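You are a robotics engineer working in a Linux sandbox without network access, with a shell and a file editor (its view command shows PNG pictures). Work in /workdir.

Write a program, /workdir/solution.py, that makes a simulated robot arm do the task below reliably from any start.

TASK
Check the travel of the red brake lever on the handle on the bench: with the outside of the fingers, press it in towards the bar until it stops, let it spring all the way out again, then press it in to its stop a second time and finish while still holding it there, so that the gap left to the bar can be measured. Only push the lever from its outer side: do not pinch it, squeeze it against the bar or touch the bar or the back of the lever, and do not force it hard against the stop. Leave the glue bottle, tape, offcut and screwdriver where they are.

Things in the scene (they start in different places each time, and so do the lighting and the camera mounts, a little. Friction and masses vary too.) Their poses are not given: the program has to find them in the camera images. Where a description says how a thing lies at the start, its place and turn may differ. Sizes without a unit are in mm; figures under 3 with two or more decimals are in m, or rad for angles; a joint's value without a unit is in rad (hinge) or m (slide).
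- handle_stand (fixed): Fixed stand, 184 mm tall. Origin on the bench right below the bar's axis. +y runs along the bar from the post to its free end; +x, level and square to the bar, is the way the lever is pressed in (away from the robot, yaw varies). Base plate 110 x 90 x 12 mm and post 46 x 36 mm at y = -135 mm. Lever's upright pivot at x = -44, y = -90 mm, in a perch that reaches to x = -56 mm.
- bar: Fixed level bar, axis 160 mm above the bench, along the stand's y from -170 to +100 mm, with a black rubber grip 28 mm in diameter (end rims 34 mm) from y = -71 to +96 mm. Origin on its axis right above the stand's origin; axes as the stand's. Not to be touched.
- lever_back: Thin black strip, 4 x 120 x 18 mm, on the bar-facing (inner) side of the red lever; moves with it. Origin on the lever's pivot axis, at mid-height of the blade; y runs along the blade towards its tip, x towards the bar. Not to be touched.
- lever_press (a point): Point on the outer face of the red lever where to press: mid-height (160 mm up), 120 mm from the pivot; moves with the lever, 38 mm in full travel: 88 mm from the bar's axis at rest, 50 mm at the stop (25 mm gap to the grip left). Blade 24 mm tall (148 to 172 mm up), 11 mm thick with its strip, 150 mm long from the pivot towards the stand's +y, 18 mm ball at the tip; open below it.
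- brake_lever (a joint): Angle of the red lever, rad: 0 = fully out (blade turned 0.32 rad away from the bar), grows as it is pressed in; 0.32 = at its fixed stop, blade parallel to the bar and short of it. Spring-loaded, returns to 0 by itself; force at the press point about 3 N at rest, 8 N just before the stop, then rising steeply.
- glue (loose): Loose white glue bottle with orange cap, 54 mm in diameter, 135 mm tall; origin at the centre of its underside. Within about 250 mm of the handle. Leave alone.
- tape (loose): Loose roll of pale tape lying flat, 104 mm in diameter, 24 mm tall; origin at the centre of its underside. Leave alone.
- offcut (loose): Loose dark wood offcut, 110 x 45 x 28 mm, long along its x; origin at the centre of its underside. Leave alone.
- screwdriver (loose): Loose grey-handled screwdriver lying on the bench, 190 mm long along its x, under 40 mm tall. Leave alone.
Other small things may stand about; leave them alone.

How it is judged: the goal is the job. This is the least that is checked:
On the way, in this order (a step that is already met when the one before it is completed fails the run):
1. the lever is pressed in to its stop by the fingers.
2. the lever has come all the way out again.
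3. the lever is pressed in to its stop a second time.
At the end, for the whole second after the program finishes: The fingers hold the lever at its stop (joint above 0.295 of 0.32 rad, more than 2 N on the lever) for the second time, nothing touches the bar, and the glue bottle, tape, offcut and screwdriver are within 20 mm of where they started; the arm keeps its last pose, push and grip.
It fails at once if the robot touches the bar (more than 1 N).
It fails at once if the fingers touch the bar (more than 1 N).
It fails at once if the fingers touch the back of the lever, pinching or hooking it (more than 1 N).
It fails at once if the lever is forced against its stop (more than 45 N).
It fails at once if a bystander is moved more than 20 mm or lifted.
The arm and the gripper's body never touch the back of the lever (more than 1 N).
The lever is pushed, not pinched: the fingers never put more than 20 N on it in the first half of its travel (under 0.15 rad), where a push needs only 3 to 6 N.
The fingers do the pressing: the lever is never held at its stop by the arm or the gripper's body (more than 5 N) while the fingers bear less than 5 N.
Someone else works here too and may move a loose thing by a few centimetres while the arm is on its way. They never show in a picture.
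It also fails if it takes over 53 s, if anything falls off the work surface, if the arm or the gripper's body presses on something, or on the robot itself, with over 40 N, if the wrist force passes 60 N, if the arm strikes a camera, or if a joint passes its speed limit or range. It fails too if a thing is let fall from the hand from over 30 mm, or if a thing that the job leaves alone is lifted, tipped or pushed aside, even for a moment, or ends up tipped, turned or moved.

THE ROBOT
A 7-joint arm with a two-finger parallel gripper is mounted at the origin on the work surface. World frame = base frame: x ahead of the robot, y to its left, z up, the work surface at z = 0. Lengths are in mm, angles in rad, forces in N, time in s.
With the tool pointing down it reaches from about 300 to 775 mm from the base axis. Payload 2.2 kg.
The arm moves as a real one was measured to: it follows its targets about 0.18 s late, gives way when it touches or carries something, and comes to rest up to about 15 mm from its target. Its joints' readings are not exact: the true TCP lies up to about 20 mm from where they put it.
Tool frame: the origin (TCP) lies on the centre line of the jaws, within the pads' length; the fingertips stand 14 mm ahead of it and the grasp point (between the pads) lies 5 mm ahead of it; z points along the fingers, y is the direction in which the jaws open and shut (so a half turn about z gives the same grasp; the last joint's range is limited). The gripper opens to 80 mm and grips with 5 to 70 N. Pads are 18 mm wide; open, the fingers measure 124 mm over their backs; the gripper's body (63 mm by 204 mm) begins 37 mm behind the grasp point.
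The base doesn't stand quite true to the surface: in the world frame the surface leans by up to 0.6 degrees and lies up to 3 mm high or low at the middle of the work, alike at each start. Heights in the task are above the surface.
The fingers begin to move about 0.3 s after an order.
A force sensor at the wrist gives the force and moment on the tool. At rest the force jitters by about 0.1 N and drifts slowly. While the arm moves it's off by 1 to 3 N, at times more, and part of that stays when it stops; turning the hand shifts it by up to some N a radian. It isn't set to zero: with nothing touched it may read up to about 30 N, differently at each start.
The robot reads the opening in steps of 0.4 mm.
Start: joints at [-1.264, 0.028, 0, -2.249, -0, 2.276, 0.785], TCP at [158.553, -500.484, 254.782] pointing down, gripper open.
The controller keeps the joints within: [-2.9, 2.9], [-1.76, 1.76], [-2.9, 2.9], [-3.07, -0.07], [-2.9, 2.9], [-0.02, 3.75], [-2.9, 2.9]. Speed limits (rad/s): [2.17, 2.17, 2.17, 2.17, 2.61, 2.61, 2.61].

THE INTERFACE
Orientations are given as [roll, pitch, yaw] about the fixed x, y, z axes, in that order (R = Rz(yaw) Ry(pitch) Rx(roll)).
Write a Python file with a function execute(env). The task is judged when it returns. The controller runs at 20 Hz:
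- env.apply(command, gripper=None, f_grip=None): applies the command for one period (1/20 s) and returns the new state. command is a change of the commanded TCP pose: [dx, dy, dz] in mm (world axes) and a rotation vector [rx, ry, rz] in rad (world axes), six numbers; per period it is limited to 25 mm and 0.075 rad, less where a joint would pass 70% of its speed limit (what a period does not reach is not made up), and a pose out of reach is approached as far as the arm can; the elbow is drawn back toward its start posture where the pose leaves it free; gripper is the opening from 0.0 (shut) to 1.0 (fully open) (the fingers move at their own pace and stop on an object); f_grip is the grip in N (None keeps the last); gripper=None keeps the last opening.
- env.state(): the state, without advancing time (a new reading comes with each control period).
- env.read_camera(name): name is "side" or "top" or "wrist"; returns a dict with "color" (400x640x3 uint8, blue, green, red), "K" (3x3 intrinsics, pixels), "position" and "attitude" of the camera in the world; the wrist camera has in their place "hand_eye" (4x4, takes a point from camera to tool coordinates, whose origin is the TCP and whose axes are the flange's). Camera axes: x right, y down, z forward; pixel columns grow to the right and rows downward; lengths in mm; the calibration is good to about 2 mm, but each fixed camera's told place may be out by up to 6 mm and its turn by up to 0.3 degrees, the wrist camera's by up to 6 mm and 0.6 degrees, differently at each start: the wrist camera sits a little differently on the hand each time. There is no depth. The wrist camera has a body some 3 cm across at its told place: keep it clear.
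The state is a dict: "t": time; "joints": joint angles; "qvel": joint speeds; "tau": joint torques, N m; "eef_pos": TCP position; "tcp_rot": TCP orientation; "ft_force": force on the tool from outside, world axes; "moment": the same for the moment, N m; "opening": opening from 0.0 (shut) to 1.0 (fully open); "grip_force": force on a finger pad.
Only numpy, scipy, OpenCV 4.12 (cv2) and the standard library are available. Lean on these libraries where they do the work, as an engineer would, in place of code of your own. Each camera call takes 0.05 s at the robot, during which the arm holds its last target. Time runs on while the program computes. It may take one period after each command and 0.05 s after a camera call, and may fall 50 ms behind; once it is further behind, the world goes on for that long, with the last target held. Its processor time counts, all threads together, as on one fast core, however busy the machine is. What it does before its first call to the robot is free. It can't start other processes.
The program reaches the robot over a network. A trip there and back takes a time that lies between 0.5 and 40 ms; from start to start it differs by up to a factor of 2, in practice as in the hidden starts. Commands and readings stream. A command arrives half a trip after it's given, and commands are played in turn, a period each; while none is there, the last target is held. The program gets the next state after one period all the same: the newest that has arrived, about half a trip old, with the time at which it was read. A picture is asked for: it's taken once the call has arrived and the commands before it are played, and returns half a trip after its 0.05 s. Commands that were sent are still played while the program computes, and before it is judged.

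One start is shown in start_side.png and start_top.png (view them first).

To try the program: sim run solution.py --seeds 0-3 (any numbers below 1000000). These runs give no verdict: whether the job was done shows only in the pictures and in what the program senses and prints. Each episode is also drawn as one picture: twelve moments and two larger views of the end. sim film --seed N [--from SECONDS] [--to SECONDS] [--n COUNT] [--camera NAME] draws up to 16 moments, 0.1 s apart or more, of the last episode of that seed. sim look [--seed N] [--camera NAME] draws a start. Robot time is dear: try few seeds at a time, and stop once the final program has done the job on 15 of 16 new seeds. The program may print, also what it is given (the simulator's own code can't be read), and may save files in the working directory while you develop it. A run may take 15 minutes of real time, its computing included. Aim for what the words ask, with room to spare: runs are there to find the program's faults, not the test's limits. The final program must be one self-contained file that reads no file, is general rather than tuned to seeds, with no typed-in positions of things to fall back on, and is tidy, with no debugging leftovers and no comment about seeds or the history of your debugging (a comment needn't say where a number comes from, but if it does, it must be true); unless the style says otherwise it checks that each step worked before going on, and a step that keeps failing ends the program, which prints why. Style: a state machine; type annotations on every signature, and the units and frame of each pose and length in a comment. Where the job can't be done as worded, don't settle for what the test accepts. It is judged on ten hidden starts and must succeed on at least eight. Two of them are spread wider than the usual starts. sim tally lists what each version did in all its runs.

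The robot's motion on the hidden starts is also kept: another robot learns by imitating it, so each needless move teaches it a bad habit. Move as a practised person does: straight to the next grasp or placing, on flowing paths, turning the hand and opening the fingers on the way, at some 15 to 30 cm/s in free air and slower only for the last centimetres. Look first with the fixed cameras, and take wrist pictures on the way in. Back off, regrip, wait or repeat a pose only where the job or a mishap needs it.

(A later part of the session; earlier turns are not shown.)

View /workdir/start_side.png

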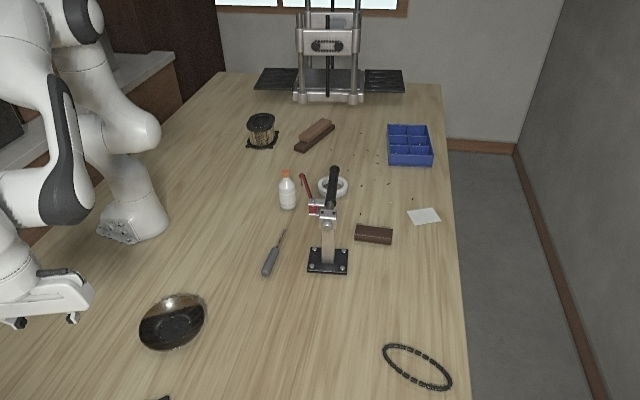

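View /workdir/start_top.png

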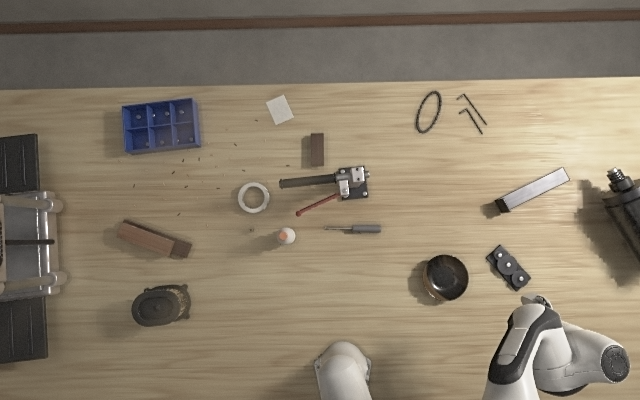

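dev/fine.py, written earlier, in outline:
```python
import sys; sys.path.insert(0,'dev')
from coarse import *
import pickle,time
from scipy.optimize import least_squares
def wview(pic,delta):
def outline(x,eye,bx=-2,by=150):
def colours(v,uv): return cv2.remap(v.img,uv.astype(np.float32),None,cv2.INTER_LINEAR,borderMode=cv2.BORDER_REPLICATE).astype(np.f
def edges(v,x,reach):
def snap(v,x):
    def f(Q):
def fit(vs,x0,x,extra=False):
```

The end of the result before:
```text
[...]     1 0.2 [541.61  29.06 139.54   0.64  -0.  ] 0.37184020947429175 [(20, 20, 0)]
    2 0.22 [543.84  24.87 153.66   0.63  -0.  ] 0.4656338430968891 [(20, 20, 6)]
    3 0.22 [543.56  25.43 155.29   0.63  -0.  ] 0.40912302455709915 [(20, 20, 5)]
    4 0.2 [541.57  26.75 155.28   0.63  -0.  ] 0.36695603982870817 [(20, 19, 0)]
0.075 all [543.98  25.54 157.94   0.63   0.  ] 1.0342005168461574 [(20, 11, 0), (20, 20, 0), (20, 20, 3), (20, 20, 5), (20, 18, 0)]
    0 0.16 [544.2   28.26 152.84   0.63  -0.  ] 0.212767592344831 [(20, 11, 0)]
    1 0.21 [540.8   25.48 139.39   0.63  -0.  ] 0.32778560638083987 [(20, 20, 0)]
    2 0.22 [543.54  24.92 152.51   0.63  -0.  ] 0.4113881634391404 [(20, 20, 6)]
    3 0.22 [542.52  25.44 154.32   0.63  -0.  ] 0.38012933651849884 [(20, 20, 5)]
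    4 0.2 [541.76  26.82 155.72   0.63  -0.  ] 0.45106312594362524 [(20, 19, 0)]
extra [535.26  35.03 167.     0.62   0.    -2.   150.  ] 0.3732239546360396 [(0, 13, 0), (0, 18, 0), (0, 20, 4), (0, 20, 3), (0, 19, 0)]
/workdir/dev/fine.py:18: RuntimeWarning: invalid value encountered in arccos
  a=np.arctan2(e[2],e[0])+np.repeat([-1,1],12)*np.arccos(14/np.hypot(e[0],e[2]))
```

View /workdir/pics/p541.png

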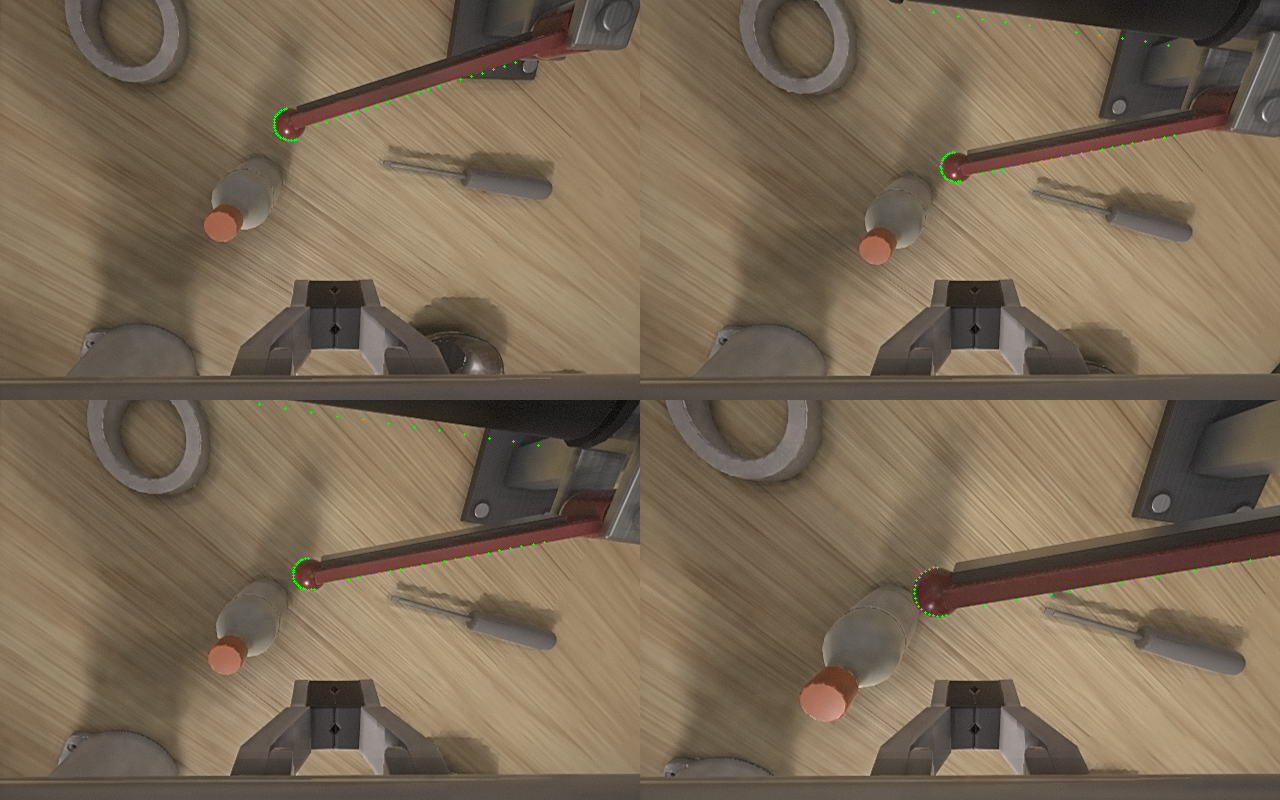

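```bash
cd /workdir; (sed '/^if __name__/,$d' dev/coarse.py; sed -e '1,2d' -e '/^if __name__/,$d' dev/fine.py; cat <<'E'
def execute(env):
    top=env.read_camera('top'); p,_,_=locate(fixed(top))
    s=env.state(); cmd=np.array(s['eef_pos']); Rc=Rot.from_euler('xyz',s['tcp_rot']); log=[]; pics=[]
    def step(P,R,g=0.):
        nonlocal cmd,Rc
        s=env.apply(np.r_[P-cmd,(R*Rc.inv()).as_rotvec()],gripper=g,f_grip=40); cmd=P.copy(); Rc=R; log.append(dict(s,cmd=cmd.copy(),Rc=Rc.as_rotvec())); return s
    def pic(n='wrist'):
        s0=env.state(); c=env.read_camera(n); pics.append(dict(cam=c,s0=s0,s1=env.state(),name=n))
    def move(P,R,T,shots=()):
        a,Ra=cmd.copy(),Rc; n=int(T*20)
        for i in range(1,n+1):
            u=i/n; u=u*u*(3-2*u); step(a+(P-a)*u,Rot.from_rotvec(u*(R*Ra.inv()).as_rotvec())*Ra)
            if i in shots: pic()
    W=lambda x,y,z: rz(p[3])@np.array([x,y,z-160.])+p[:3]
    R=Rot.from_euler('xyz',[np.pi,0,p[3]+.05])
    move(W(-70,-60,255),R,3.0); move(cmd,R,.6); pic()
    move(W(-70,80,255),R,1.2,(14,)); move(cmd,R,.6); pic()
    move(W(-70,-20,255),R,1.0,(12,)); move(cmd,R,.6); pic()
    move(W(-125,22,240),R,.8); move(cmd,R,.5); pic()
    x0=np.r_[p,0]; v=wview(pics[-1],.05); p=fit([v],x0,snap(v,x0)[0])[0][:4]
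    move(W(-125,22,180),R,1.0,(12,)); move(cmd,R,.5); pic()
    v=wview(pics[-1],.05); p=fit([v],x0,snap(v,np.r_[p,0])[0])[0][:4]
    move(cmd+W(-115,26,167)-env.state()['eef_pos'],R,.6); move(cmd,R,.5); pic()
    f0=env.state()['ft_force']; ax=rz(p[3])[:,0]; n0=len(log)
    for i in range(90):
        s=step(cmd+ax*(1.5 if i<30 else .8),R)
        if -(s['ft_force']-f0)@ax>12.5: break
    move(cmd,R,1.); pic(); pic('side')
    move(cmd-55*ax,R,1.); move(cmd,R,.6); pic()
    pickle.dump(dict(p=p,p0=x0,log=log,pics=pics,top=top,n0=n0,f0=f0),open('/workdir/data/probe2_%d.pkl'%x0[0],'wb')); print(x0,p)
E
) > dev/probe2.py; sim run dev/probe2.py --seeds 1-2; cat > dev/see2.py <<'E'
import sys; sys.path.insert(0,'dev')
from fine import *
import glob
for f in glob.glob('data/probe2*'):
    d=pickle.load(open(f,'rb')); p=d['p']; R=rz(p[3]); print(f)
    for l in d['log'][d['n0']::2]: print(round(l['t'],2),(l['cmd']-p[:3])@R,(l['eef_pos']-p[:3])@R,(l['ft_force']-d['f0'])@R,l['moment']@R,(Rot.from_euler('xyz',l['tcp_rot'])*Rot.from_rotvec(l['Rc']).inv()).as_rotvec()@R*57.3)
    ims=[q['cam']['color'] for q in d['pics']]
    cv2.imwrite('pics/q%s.png'%f[-7:-4],np.vstack([np.hstack(ims[i:i+3]) for i in range(0,12,3)]))
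E
python3 dev/see2.py
```

```text
seed 1: ran (20.14 s)
  peaks (forces smoothed over 0.04 s; joint_speed as a share of its limit): {'wrist_N': 14.03, 'joint_speed': 0.21}
  printed:
    [541.03  39.34 160.     0.61   0.  ] [540.93  28.24 157.16   0.64]
seed 2: ran (20.17 s)
  peaks (forces smoothed over 0.04 s; joint_speed as a share of its limit): {'wrist_N': 14.31, 'joint_speed': 0.18}
  printed:
    [663.55 -98.89 160.    -0.07   0.  ] [ 651.41 -103.82  153.89   -0.07]
seed 1 drawn, picture: /workdir/pics/film_28_1.png
seed 2 drawn, picture: /workdir/pics/film_28_2.png
2 run
data/probe2_663.pkl
11.62 [-115.6    26.49    5.43] [-118.98   25.25    6.96] [0.09 0.18 0.03] [ 0.15 -0.02 -0.  ] [-0.54  0.5   1.15]
11.72 [-112.6    26.49    5.43] [-118.92   25.3     7.01] [0.2  0.13 0.14] [ 0.15 -0.02 -0.01] [-0.55  0.49  1.17]
11.82 [-109.6    26.49    5.43] [-118.83   25.38    7.05] [0.33 0.02 0.35] [ 0.15 -0.01 -0.  ] [-0.56  0.46  1.18]
11.92 [-106.6    26.49    5.43] [-118.38   25.5     7.2 ] [0.13 0.17 0.31] [ 0.15  0.01 -0.01] [-0.57  0.42  1.19]
12.02 [-103.6    26.49    5.43] [-116.64   25.55    7.69] [ 0.09  0.17 -0.11] [ 0.15 -0.01 -0.  ] [-0.58  0.29  1.21]
12.12 [-100.6    26.49    5.43] [-113.99   25.61    7.96] [ 0.23  0.33 -0.88] [ 0.16 -0.01 -0.01] [-0.58  0.14  1.22]
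12.22 [-97.6   26.49   5.43] [-110.89   25.59    7.99] [0.87 0.01 0.06] [ 0.15 -0.01 -0.  ] [-0.59 -0.02  1.23]
12.32 [-94.6   26.49   5.43] [-107.65   25.59    7.75] [0.46 0.14 0.03] [0.16 0.   0.  ] [-0.59 -0.16  1.24]
12.42 [-91.6   26.49   5.43] [-104.36   25.52    7.47] [-0.01  0.33  0.13] [ 0.16  0.   -0.01] [-0.59 -0.3   1.23]
12.52 [-88.6   26.49   5.43] [-101.05   25.5     7.2 ] [ 0.79 -0.57 -0.54] [ 0.16  0.01 -0.  ] [-0.59 -0.44  1.24]
12.62 [-85.6   26.49   5.43] [-97.83  25.51   6.96] [-1.56 -0.14  0.71] [0.23 0.37 0.04] [-0.59 -0.56  1.24]
12.72 [-82.6   26.49   5.43] [-96.5   26.03   6.86] [-2.42  0.28  1.82] [0.24 0.55 0.05] [-0.57 -0.35  1.28]
12.82 [-79.6   26.49   5.43] [-95.23  26.44   7.1 ] [-3.25  1.13  0.86] [0.29 0.62 0.06] [-0.56 -0.18  1.32]
12.92 [-76.6   26.49   5.43] [-93.38  27.     7.  ] [-3.93  1.31  1.13] [0.4  0.68 0.06] [-0.54 -0.08  1.36]
13.02 [-73.6   26.49   5.43] [-91.01  27.67   7.08] [-3.52  1.45  0.83] [0.37 0.71 0.07] [-0.51 -0.02  1.41]
13.12 [-71.3   26.49   5.43] [-88.44  27.93   7.03] [-3.44  1.08  1.17] [0.34 0.72 0.07] [-0.5   0.02  1.44]
13.22 [-69.7   26.49   5.43] [-85.74  27.67   7.06] [-3.72  0.49  0.95] [0.27 0.72 0.07] [-0.51  0.04  1.43]
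13.32 [-68.1   26.49   5.43] [-83.37  26.59   6.95] [-2.89  0.06  1.06] [0.01 0.65 0.07] [-0.53  0.04  1.34]
13.42 [-66.5   26.49   5.43] [-81.53  26.43   6.93] [-3.79 -0.03  1.26] [0.18 0.69 0.08] [-0.52  0.07  1.3 ]
13.52 [-64.9   26.49   5.43] [-79.95  26.78   6.94] [-4.31  1.2   1.74] [0.37 0.78 0.09] [-0.52  0.09  1.34]
13.62 [-63.3   26.49   5.43] [-78.5   27.12   7.03] [-3.82  0.9   1.29] [0.34 0.8  0.09] [-0.52  0.11  1.38]
13.72 [-61.7   26.49   5.43] [-77.16  27.45   7.02] [-4.12  1.01  0.91] [0.36 0.82 0.09] [-0.51  0.14  1.42]
13.82 [-60.1   26.49   5.43] [-75.81  27.76   7.  ] [-4.06  1.18  1.14] [0.4  0.85 0.11] [-0.5   0.18  1.45]
13.92 [-58.5   26.49   5.43] [-74.43  28.04   7.04] [-4.08  1.58  1.36] [0.42 0.87 0.11] [-0.49  0.2   1.47]
14.02 [-56.9   26.49   5.43] [-73.06  28.36   7.03] [-4.9   1.18  0.96] [0.45 0.88 0.1 ] [-0.48  0.24  1.49]
14.12 [-55.3   26.49   5.43] [-71.66  28.6    7.04] [-4.43  1.92  1.28] [0.45 0.92 0.11] [-0.46  0.26  1.5 ]
14.22 [-53.7   26.49   5.43] [-70.27  28.93   7.05] [-4.93  1.99  1.17] [0.48 0.95 0.11] [-0.45  0.29  1.52]
14.32 [-52.1   26.49   5.43] [-68.89  29.2    7.05] [-4.76  2.57  1.45] [0.49 0.96 0.11] [-0.44  0.32  1.54]
14.42 [-50.5   26.49   5.43] [-67.47  29.38   7.07] [-4.83  2.07  1.54] [0.51 0.98 0.12] [-0.42  0.34  1.55]
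14.52 [-48.9   26.49   5.43] [-66.08  29.65   7.08] [-5.28  2.08  1.24] [0.53 1.02 0.12] [-0.41  0.37  1.57]
14.62 [-47.3   26.49   5.43] [-64.65  29.85   7.1 ] [-5.44  2.67  1.84] [0.55 1.03 0.12] [-0.4   0.39  1.58]
14.72 [-45.7   26.49   5.43] [-63.26  30.09   7.09] [-5.15  2.4   1.38] [0.56 1.06 0.13] [-0.39  0.42  1.59]
14.82 [-44.1   26.49   5.43] [-61.83  30.26   7.13] [-6.01  2.27  1.37] [0.58 1.07 0.12] [-0.38  0.45  1.6 ]
14.92 [-42.5   26.49   5.43] [-60.41  30.42   7.11] [-6.27  2.4   1.69] [0.58 1.1  0.13] [-0.37  0.47  1.61]
15.02 [-40.9   26.49   5.43] [-59.    30.61   7.1 ] [-6.3   2.32  1.94] [0.6  1.12 0.13] [-0.36  0.5   1.62]
15.12 [-39.3   26.49   5.43] [-57.79  30.65   7.13] [-7.55  2.82  2.49] [ 0.61  1.31 -0.  ] [-0.34  0.56  1.56]
15.22 [-37.7   26.49   5.43] [-57.12  30.76   7.19] [-7.72  2.96  2.  ] [ 0.59  1.41 -0.06] [-0.31  0.69  1.41]
15.32 [-36.1   26.49   5.43] [-56.5   30.83   7.22] [-8.22  2.95  2.57] [ 0.59  1.5  -0.09] [-0.3   0.81  1.28]
15.42 [-34.5   26.49   5.43] [-55.71  30.97   7.21] [-7.81  2.85  2.7 ] [ 0.59  1.55 -0.12] [-0.28  0.9   1.17]
15.52 [-32.9   26.49   5.43] [-54.69  31.08   7.25] [-8.74  2.98  2.88] [ 0.59  1.6  -0.15] [-0.28  0.96  1.1 ]
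15.62 [-31.3   26.49   5.43] [-53.59  31.16   7.26] [-8.79  2.74  2.83] [ 0.59  1.64 -0.16] [-0.27  1.02  1.04]
15.72 [-29.7   26.49   5.43] [-52.37  31.28   7.28] [-8.73  2.88  2.53] [ 0.6   1.67 -0.16] [-0.27  1.06  1.01]
15.82 [-28.1   26.49   5.43] [-51.1   31.32   7.29] [-9.48  3.4   2.67] [ 0.6   1.7  -0.17] [-0.26  1.11  0.98]
15.92 [-26.5   26.49   5.43] [-50.18  31.36   7.29] [-11.98   3.79   4.89] [ 0.56  2.2  -0.22] [-0.26  1.22  0.94]
16.02 [-24.9   26.49   5.43] [-50.2   31.39   7.37] [-12.     2.93   4.38] [ 0.59  2.22 -0.23] [-0.24  1.44  0.89]
16.12 [-24.1   26.49   5.43] [-50.19  31.37   7.43] [-13.     3.23   3.88] [ 0.6   2.36 -0.24] [-0.24  1.65  0.84]
16.22 [-24.1   26.49   5.43] [-50.19  31.36   7.47] [-13.13   2.99   4.02] [ 0.59  2.46 -0.24] [-0.23  1.83  0.79]
16.32 [-24.1   26.49   5.43] [-50.2   31.41   7.47] [-13.18   3.04   4.01] [ 0.59  2.48 -0.25] [-0.23  1.92  0.77]
16.42 [-24.1   26.49   5.43] [-50.21  31.38   7.47] [-13.15   3.04   4.01] [ 0.59  2.48 -0.24] [-0.23  1.96  0.76]
16.52 [-24.1   26.49   5.43] [-50.21  31.38   7.49] [-13.1    3.06   3.96] [ 0.6   2.49 -0.24] [-0.22  1.97  0.75]
16.62 [-24.1   26.49   5.43] [-50.21  31.35   7.49] [-13.27   3.11   3.86] [ 0.59  2.49 -0.24] [-0.23  1.97  0.74]
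16.72 [-24.1   26.49   5.43] [-50.21  31.37   7.47] [-13.06   3.08   3.88] [ 0.59  2.48 -0.24] [-0.23  1.98  0.74]
16.82 [-24.1   26.49   5.43] [-50.22  31.39   7.46] [-13.14   2.99   3.86] [ 0.59  2.48 -0.24] [-0.23  1.98  0.74]
16.92 [-24.1   26.49   5.43] [-50.21  31.39   7.5 ] [-13.08   2.99   3.86] [ 0.6   2.48 -0.25] [-0.23  1.97  0.74]
17.02 [-24.1   26.49   5.43] [-50.19  31.38   7.49] [-13.1    3.04   3.92] [ 0.6   2.48 -0.24] [-0.23  1.97  0.74]
17.25 [-24.5   26.49   5.43] [-50.2   31.39   7.5 ] [-13.12   3.06   3.81] [ 0.6   2.48 -0.23] [-0.23  1.97  0.74]
17.35 [-27.45  26.49   5.43] [-50.2   31.38   7.5 ] [-13.09   3.13   3.87] [ 0.6   2.48 -0.25] [-0.23  1.97  0.73]
17.45 [-32.7   26.49   5.43] [-50.23  31.37   7.46] [-13.07   3.11   3.83] [ 0.61  2.47 -0.24] [-0.23  1.98  0.73]
17.55 [-39.6   26.49   5.43] [-50.22  31.35   7.48] [-12.98   3.2    3.87] [ 0.63  2.44 -0.23] [-0.23  1.98  0.73]
17.65 [-47.49  26.49   5.43] [-50.4   31.37   7.32] [-11.09   3.04   5.95] [ 0.58  2.13 -0.2 ] [-0.22  2.    0.73]
17.75 [-55.72  26.49   5.43] [-51.12  31.36   7.27] [-8.76  2.85  4.98] [ 0.56  1.65 -0.17] [-0.23  2.03  0.73]
17.85 [-63.61  26.49   5.43] [-53.94  31.13   7.2 ] [-8.29  2.89  6.31] [ 0.49  1.55 -0.14] [-0.24  2.01  0.7 ]
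17.95 [-70.51  26.49   5.43] [-58.61  30.66   6.91] [-5.99  2.33  5.09] [0.7  1.12 0.12] [-0.28  1.88  0.65]
18.05 [-75.76  26.49   5.43] [-63.22  30.14   6.85] [-4.78  1.03  5.25] [0.45 0.99 0.12] [-0.32  1.59  0.59]
18.15 [-78.71  26.49   5.43] [-68.36  29.4    6.83] [-4.28  0.85  3.61] [0.33 0.9  0.11] [-0.37  1.43  0.52]
18.25 [-79.1   26.49   5.43] [-72.94  28.56   6.79] [-4.15  0.96  4.17] [0.27 0.84 0.1 ] [-0.41  1.33  0.43]
18.35 [-79.1   26.49   5.43] [-76.    27.87   6.76] [-3.76  0.43  3.68] [0.25 0.8  0.09] [-0.44  1.25  0.36]
18.45 [-79.1   26.49   5.43] [-77.39  27.56   6.73] [-4.12  0.73  3.66] [0.26 0.76 0.09] [-0.45  1.2   0.33]
18.55 [-79.1   26.49   5.43] [-77.77  27.47   6.72] [-4.09  0.7   3.28] [0.25 0.73 0.09] [-0.46  1.15  0.32]
18.65 [-79.1   26.49   5.43] [-77.77  27.45   6.74] [-3.99  0.61  3.64] [0.26 0.74 0.08] [-0.46  1.12  0.32]
18.75 [-79.1   26.49   5.43] [-77.73  27.47   6.74] [-3.93  0.5   3.54] [0.26 0.75 0.09] [-0.46  1.12  0.32]
data/probe2_541.pkl
11.58 [-117.61   23.69    5.2 ] [-116.34   23.55    6.92] [0.11 0.1  0.03] [-0.01  0.02 -0.03] [ 0.58  0.09 -1.34]
11.68 [-114.61   23.69    5.2 ] [-116.24   23.6     6.95] [-0.35 -0.05 -0.15] [-0.01  0.04 -0.04] [ 0.58  0.09 -1.33]
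11.78 [-111.61   23.69    5.2 ] [-115.64   24.07    7.  ] [ 0.16  0.19 -0.35] [-0.    0.04 -0.04] [ 0.55  0.05 -1.23]
11.88 [-108.61   23.69    5.2 ] [-114.62   24.96    7.11] [-0.03  0.5   0.26] [-0.    0.03 -0.04] [ 0.51  0.   -1.06]
11.98 [-105.61   23.69    5.2 ] [-113.51   25.97    7.12] [-0.07 -0.29  0.04] [ 0.01  0.03 -0.03] [ 0.47 -0.04 -0.86]
12.08 [-102.61   23.69    5.2 ] [-112.27   26.97    7.01] [ 0.2   0.21 -0.42] [ 0.02  0.04 -0.04] [ 0.43 -0.09 -0.65]
12.18 [-99.61  23.69   5.2 ] [-110.52   27.47    7.02] [0.03 0.61 0.08] [ 0.02  0.05 -0.03] [ 0.4  -0.13 -0.46]
12.28 [-96.61  23.69   5.2 ] [-108.12   27.42    7.16] [-0.05  0.55  0.06] [ 0.02  0.04 -0.03] [ 0.36 -0.19 -0.27]
12.38 [-93.61  23.69   5.2 ] [-105.42   27.07    7.22] [ 0.09  0.25 -0.33] [ 0.02  0.04 -0.03] [ 0.32 -0.24 -0.09]
12.48 [-90.61  23.69   5.2 ] [-102.72   26.75    7.09] [-2.98  2.77  2.1 ] [0.44 0.66 0.06] [ 0.29 -0.29  0.09]
12.58 [-87.61  23.69   5.2 ] [-101.42   27.      6.77] [-2.9   2.35  2.12] [0.38 0.7  0.06] [ 0.3  -0.28  0.22]
12.68 [-84.61  23.69   5.2 ] [-100.06   27.35    6.74] [-3.63  2.53  2.5 ] [0.41 0.74 0.06] [ 0.29 -0.3   0.36]
12.78 [-81.61  23.69   5.2 ] [-98.06  27.83   6.64] [-4.2   2.58  1.93] [0.44 0.78 0.06] [ 0.28 -0.32  0.47]
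12.88 [-78.61  23.69   5.2 ] [-95.54  28.24   6.47] [-3.61  2.23  1.72] [0.44 0.82 0.06] [ 0.27 -0.35  0.52]
12.98 [-75.61  23.69   5.2 ] [-92.82  28.38   6.27] [-4.05  1.45  1.89] [0.41 0.84 0.06] [ 0.25 -0.38  0.55]
13.08 [-73.31  23.69   5.2 ] [-90.07  28.17   5.96] [-3.48  1.91  0.53] [0.17 0.81 0.06] [ 0.25 -0.4   0.53]
13.18 [-71.71  23.69   5.2 ] [-87.47  27.45   5.58] [-3.86  1.68  1.54] [0.23 0.83 0.06] [ 0.26 -0.41  0.49]
13.28 [-70.11  23.69   5.2 ] [-85.16  26.67   5.48] [-3.02  0.91  1.1 ] [0.07 0.81 0.05] [ 0.25 -0.44  0.46]
13.38 [-68.51  23.69   5.2 ] [-83.09  25.37   5.62] [-3.69 -0.67  0.63] [-0.19  0.79  0.05] [ 0.2  -0.51  0.38]
13.48 [-66.91  23.69   5.2 ] [-81.28  24.46   5.61] [-4.46  1.82  2.46] [0.33 0.88 0.08] [ 0.19 -0.53  0.36]
13.58 [-65.31  23.69   5.2 ] [-79.81  24.94   5.78] [-4.29  0.33  0.24] [-0.05  0.83  0.07] [ 0.22 -0.5   0.41]
13.68 [-63.71  23.69   5.2 ] [-78.48  25.12   5.66] [-4.2   0.76  1.59] [0.17 0.89 0.08] [ 0.24 -0.48  0.41]
13.78 [-62.11  23.69   5.2 ] [-77.12  25.43   5.73] [-4.35  0.71  0.91] [0.09 0.92 0.08] [ 0.26 -0.46  0.42]
13.88 [-60.51  23.69   5.2 ] [-75.77  25.7    5.69] [-4.42  0.87  1.27] [0.16 0.94 0.09] [ 0.29 -0.43  0.43]
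13.98 [-58.91  23.69   5.2 ] [-74.41  25.91   5.73] [-4.57  1.5   1.68] [0.18 0.96 0.1 ] [ 0.31 -0.41  0.44]
14.08 [-57.31  23.69   5.2 ] [-73.04  26.18   5.72] [-4.54  1.2   1.68] [0.19 0.98 0.1 ] [ 0.34 -0.38  0.45]
14.18 [-55.71  23.69   5.2 ] [-71.64  26.4    5.73] [-4.38  0.86  2.08] [0.23 1.01 0.09] [ 0.36 -0.36  0.47]
14.28 [-54.11  23.69   5.2 ] [-70.25  26.61   5.71] [-5.35  1.79  1.88] [0.24 1.03 0.1 ] [ 0.38 -0.33  0.47]
14.38 [-52.51  23.69   5.2 ] [-68.85  26.82   5.72] [-5.61  1.8   1.91] [0.26 1.07 0.11] [ 0.41 -0.31  0.48]
14.48 [-50.91  23.69   5.2 ] [-67.45  27.     5.74] [-5.55  2.26  1.27] [0.29 1.09 0.12] [ 0.43 -0.29  0.49]
14.58 [-49.31  23.69   5.2 ] [-66.04  27.18   5.73] [-5.26  2.24  1.62] [0.3  1.1  0.12] [ 0.45 -0.27  0.5 ]
14.68 [-47.71  23.69   5.2 ] [-64.64  27.33   5.74] [-5.4   1.91  1.85] [0.31 1.12 0.11] [ 0.47 -0.25  0.51]
14.78 [-46.11  23.69   5.2 ] [-63.22  27.47   5.77] [-5.65  1.63  1.81] [0.32 1.15 0.12] [ 0.49 -0.23  0.51]
14.88 [-44.51  23.69   5.2 ] [-61.83  27.62   5.73] [-5.61  2.08  2.22] [0.34 1.17 0.12] [ 0.51 -0.21  0.51]
14.98 [-42.91  23.69   5.2 ] [-60.39  27.73   5.77] [-6.04  1.78  2.25] [0.34 1.19 0.12] [ 0.52 -0.19  0.52]
15.08 [-41.31  23.69   5.2 ] [-58.97  27.86   5.76] [-6.17  1.63  2.1 ] [0.34 1.21 0.13] [ 0.54 -0.17  0.53]
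15.18 [-39.71  23.69   5.2 ] [-57.65  27.89   5.73] [-6.97  2.1   2.2 ] [0.38 1.34 0.06] [ 0.57 -0.15  0.49]
15.28 [-38.11  23.69   5.2 ] [-56.83  27.98   5.77] [-7.35  2.66  2.06] [ 0.36  1.47 -0.01] [ 0.61 -0.09  0.34]
15.38 [-36.51  23.69   5.2 ] [-56.24  28.02   5.77] [-7.79  1.93  2.56] [ 0.36  1.55 -0.05] [ 0.66 -0.02  0.2 ]
15.48 [-34.91  23.69   5.2 ] [-55.46  28.11   5.81] [-8.37  2.15  2.73] [ 0.36  1.59 -0.09] [0.7  0.03 0.08]
15.58 [-33.31  23.69   5.2 ] [-54.54  28.18   5.84] [-8.99  2.43  2.28] [ 0.37  1.67 -0.11] [ 0.73  0.07 -0.02]
15.68 [-31.71  23.69   5.2 ] [-53.54  28.27   5.82] [-8.88  2.88  2.32] [ 0.37  1.71 -0.13] [ 0.76  0.11 -0.1 ]
15.78 [-30.11  23.69   5.2 ] [-52.41  28.28   5.85] [-9.03  2.85  2.21] [ 0.38  1.74 -0.13] [ 0.77  0.14 -0.15]
15.88 [-28.51  23.69   5.2 ] [-51.94  28.33   5.91] [-11.44   2.62   3.31] [ 0.31  2.16 -0.15] [ 0.83  0.26 -0.23]
15.98 [-26.91  23.69   5.2 ] [-51.89  28.35   5.92] [-12.12   3.27   4.04] [ 0.45  2.27 -0.14] [ 0.89  0.38 -0.29]
16.08 [-26.11  23.69   5.2 ] [-51.84  28.36   6.  ] [-13.11   3.     4.01] [ 0.43  2.41 -0.15] [ 0.95  0.49 -0.35]
16.18 [-26.11  23.69   5.2 ] [-51.82  28.36   6.03] [-13.26   3.26   4.17] [ 0.43  2.47 -0.16] [ 1.    0.6  -0.41]
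16.28 [-26.11  23.69   5.2 ] [-51.82  28.4    6.02] [-13.28   3.08   4.1 ] [ 0.42  2.49 -0.16] [ 1.03  0.66 -0.44]
16.38 [-26.11  23.69   5.2 ] [-51.84  28.4    6.01] [-13.3    2.94   4.23] [ 0.41  2.48 -0.15] [ 1.05  0.68 -0.45]
16.48 [-26.11  23.69   5.2 ] [-51.82  28.41   6.05] [-13.48   2.88   4.3 ] [ 0.41  2.49 -0.16] [ 1.05  0.68 -0.46]
16.58 [-26.11  23.69   5.2 ] [-51.82  28.43   6.02] [-13.4    2.88   4.2 ] [ 0.39  2.5  -0.17] [ 1.05  0.68 -0.46]
16.68 [-26.11  23.69   5.2 ] [-51.81  28.41   6.05] [-13.43   2.86   4.27] [ 0.38  2.5  -0.16] [ 1.05  0.68 -0.46]
16.78 [-26.11  23.69   5.2 ] [-51.82  28.42   6.02] [-13.53   2.91   4.24] [ 0.38  2.5  -0.16] [ 1.05  0.68 -0.46]
16.88 [-26.11  23.69   5.2 ] [-51.82  28.41   6.03] [-13.49   2.81   4.23] [ 0.38  2.5  -0.16] [ 1.04  0.68 -0.46]
16.98 [-26.11  23.69   5.2 ] [-51.82  28.4    6.04] [-13.49   2.84   4.3 ] [ 0.38  2.51 -0.15] [ 1.04  0.68 -0.46]
17.22 [-26.51  23.69   5.2 ] [-51.8   28.41   6.05] [-13.54   2.94   4.36] [ 0.39  2.51 -0.16] [ 1.03  0.68 -0.46]
17.32 [-29.45  23.69   5.2 ] [-51.82  28.41   6.03] [-13.3    3.06   4.32] [ 0.41  2.48 -0.16] [ 1.04  0.69 -0.45]
17.42 [-34.7   23.69   5.2 ] [-51.89  28.35   6.02] [-12.69   3.71   4.43] [ 0.53  2.36 -0.15] [ 1.04  0.7  -0.47]
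17.52 [-41.6   23.69   5.2 ] [-51.97  28.32   6.  ] [-11.56   4.58   4.73] [ 0.72  2.17 -0.14] [ 1.05  0.71 -0.47]
17.62 [-49.5   23.69   5.2 ] [-52.11  28.26   5.97] [-10.08   5.87   5.21] [ 0.92  1.88 -0.11] [ 1.05  0.72 -0.49]
17.72 [-57.72  23.69   5.2 ] [-52.59  28.21   5.8 ] [-8.38  6.84  7.76] [ 1.06  1.67 -0.1 ] [ 1.07  0.75 -0.52]
17.82 [-65.61  23.69   5.2 ] [-55.22  28.15   5.77] [-6.93  4.58  5.34] [ 0.68  1.42 -0.  ] [ 1.1   0.83 -0.7 ]
17.92 [-72.51  23.69   5.2 ] [-59.88  27.76   5.43] [-5.4   4.43  6.17] [0.93 1.15 0.14] [ 1.17  0.99 -1.02]
18.02 [-77.77  23.69   5.2 ] [-65.04  27.36   5.41] [-5.4   3.59  5.65] [0.69 1.07 0.14] [ 1.19  1.06 -1.19]
18.12 [-80.71  23.69   5.2 ] [-70.28  26.78   5.39] [-4.69  1.88  5.26] [0.52 0.98 0.12] [ 1.14  1.03 -1.29]
18.22 [-81.11  23.69   5.2 ] [-74.69  26.08   5.39] [-5.01  1.8   5.19] [0.45 0.94 0.1 ] [ 1.07  0.94 -1.36]
18.32 [-81.11  23.69   5.2 ] [-77.42  25.6    5.37] [-4.35  1.59  4.11] [0.36 0.89 0.1 ] [ 1.01  0.86 -1.41]
18.42 [-81.11  23.69   5.2 ] [-78.34  25.37   5.38] [-4.61  1.67  4.41] [0.33 0.86 0.1 ] [ 0.95  0.79 -1.43]
18.52 [-81.11  23.69   5.2 ] [-78.35  25.35   5.36] [-4.54  2.07  4.63] [0.39 0.85 0.1 ] [ 0.93  0.75 -1.43]
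18.62 [-81.11  23.69   5.2 ] [-78.36  25.37   5.35] [-4.39  2.07  4.5 ] [0.39 0.85 0.11] [ 0.93  0.75 -1.42]
18.72 [-81.11  23.69   5.2 ] [-78.31  25.34   5.38] [-4.47  2.02  4.52] [0.39 0.85 0.11] [ 0.92  0.75 -1.42]
```

View /workdir/pics/q663.png

View /workdir/pics/q541.png

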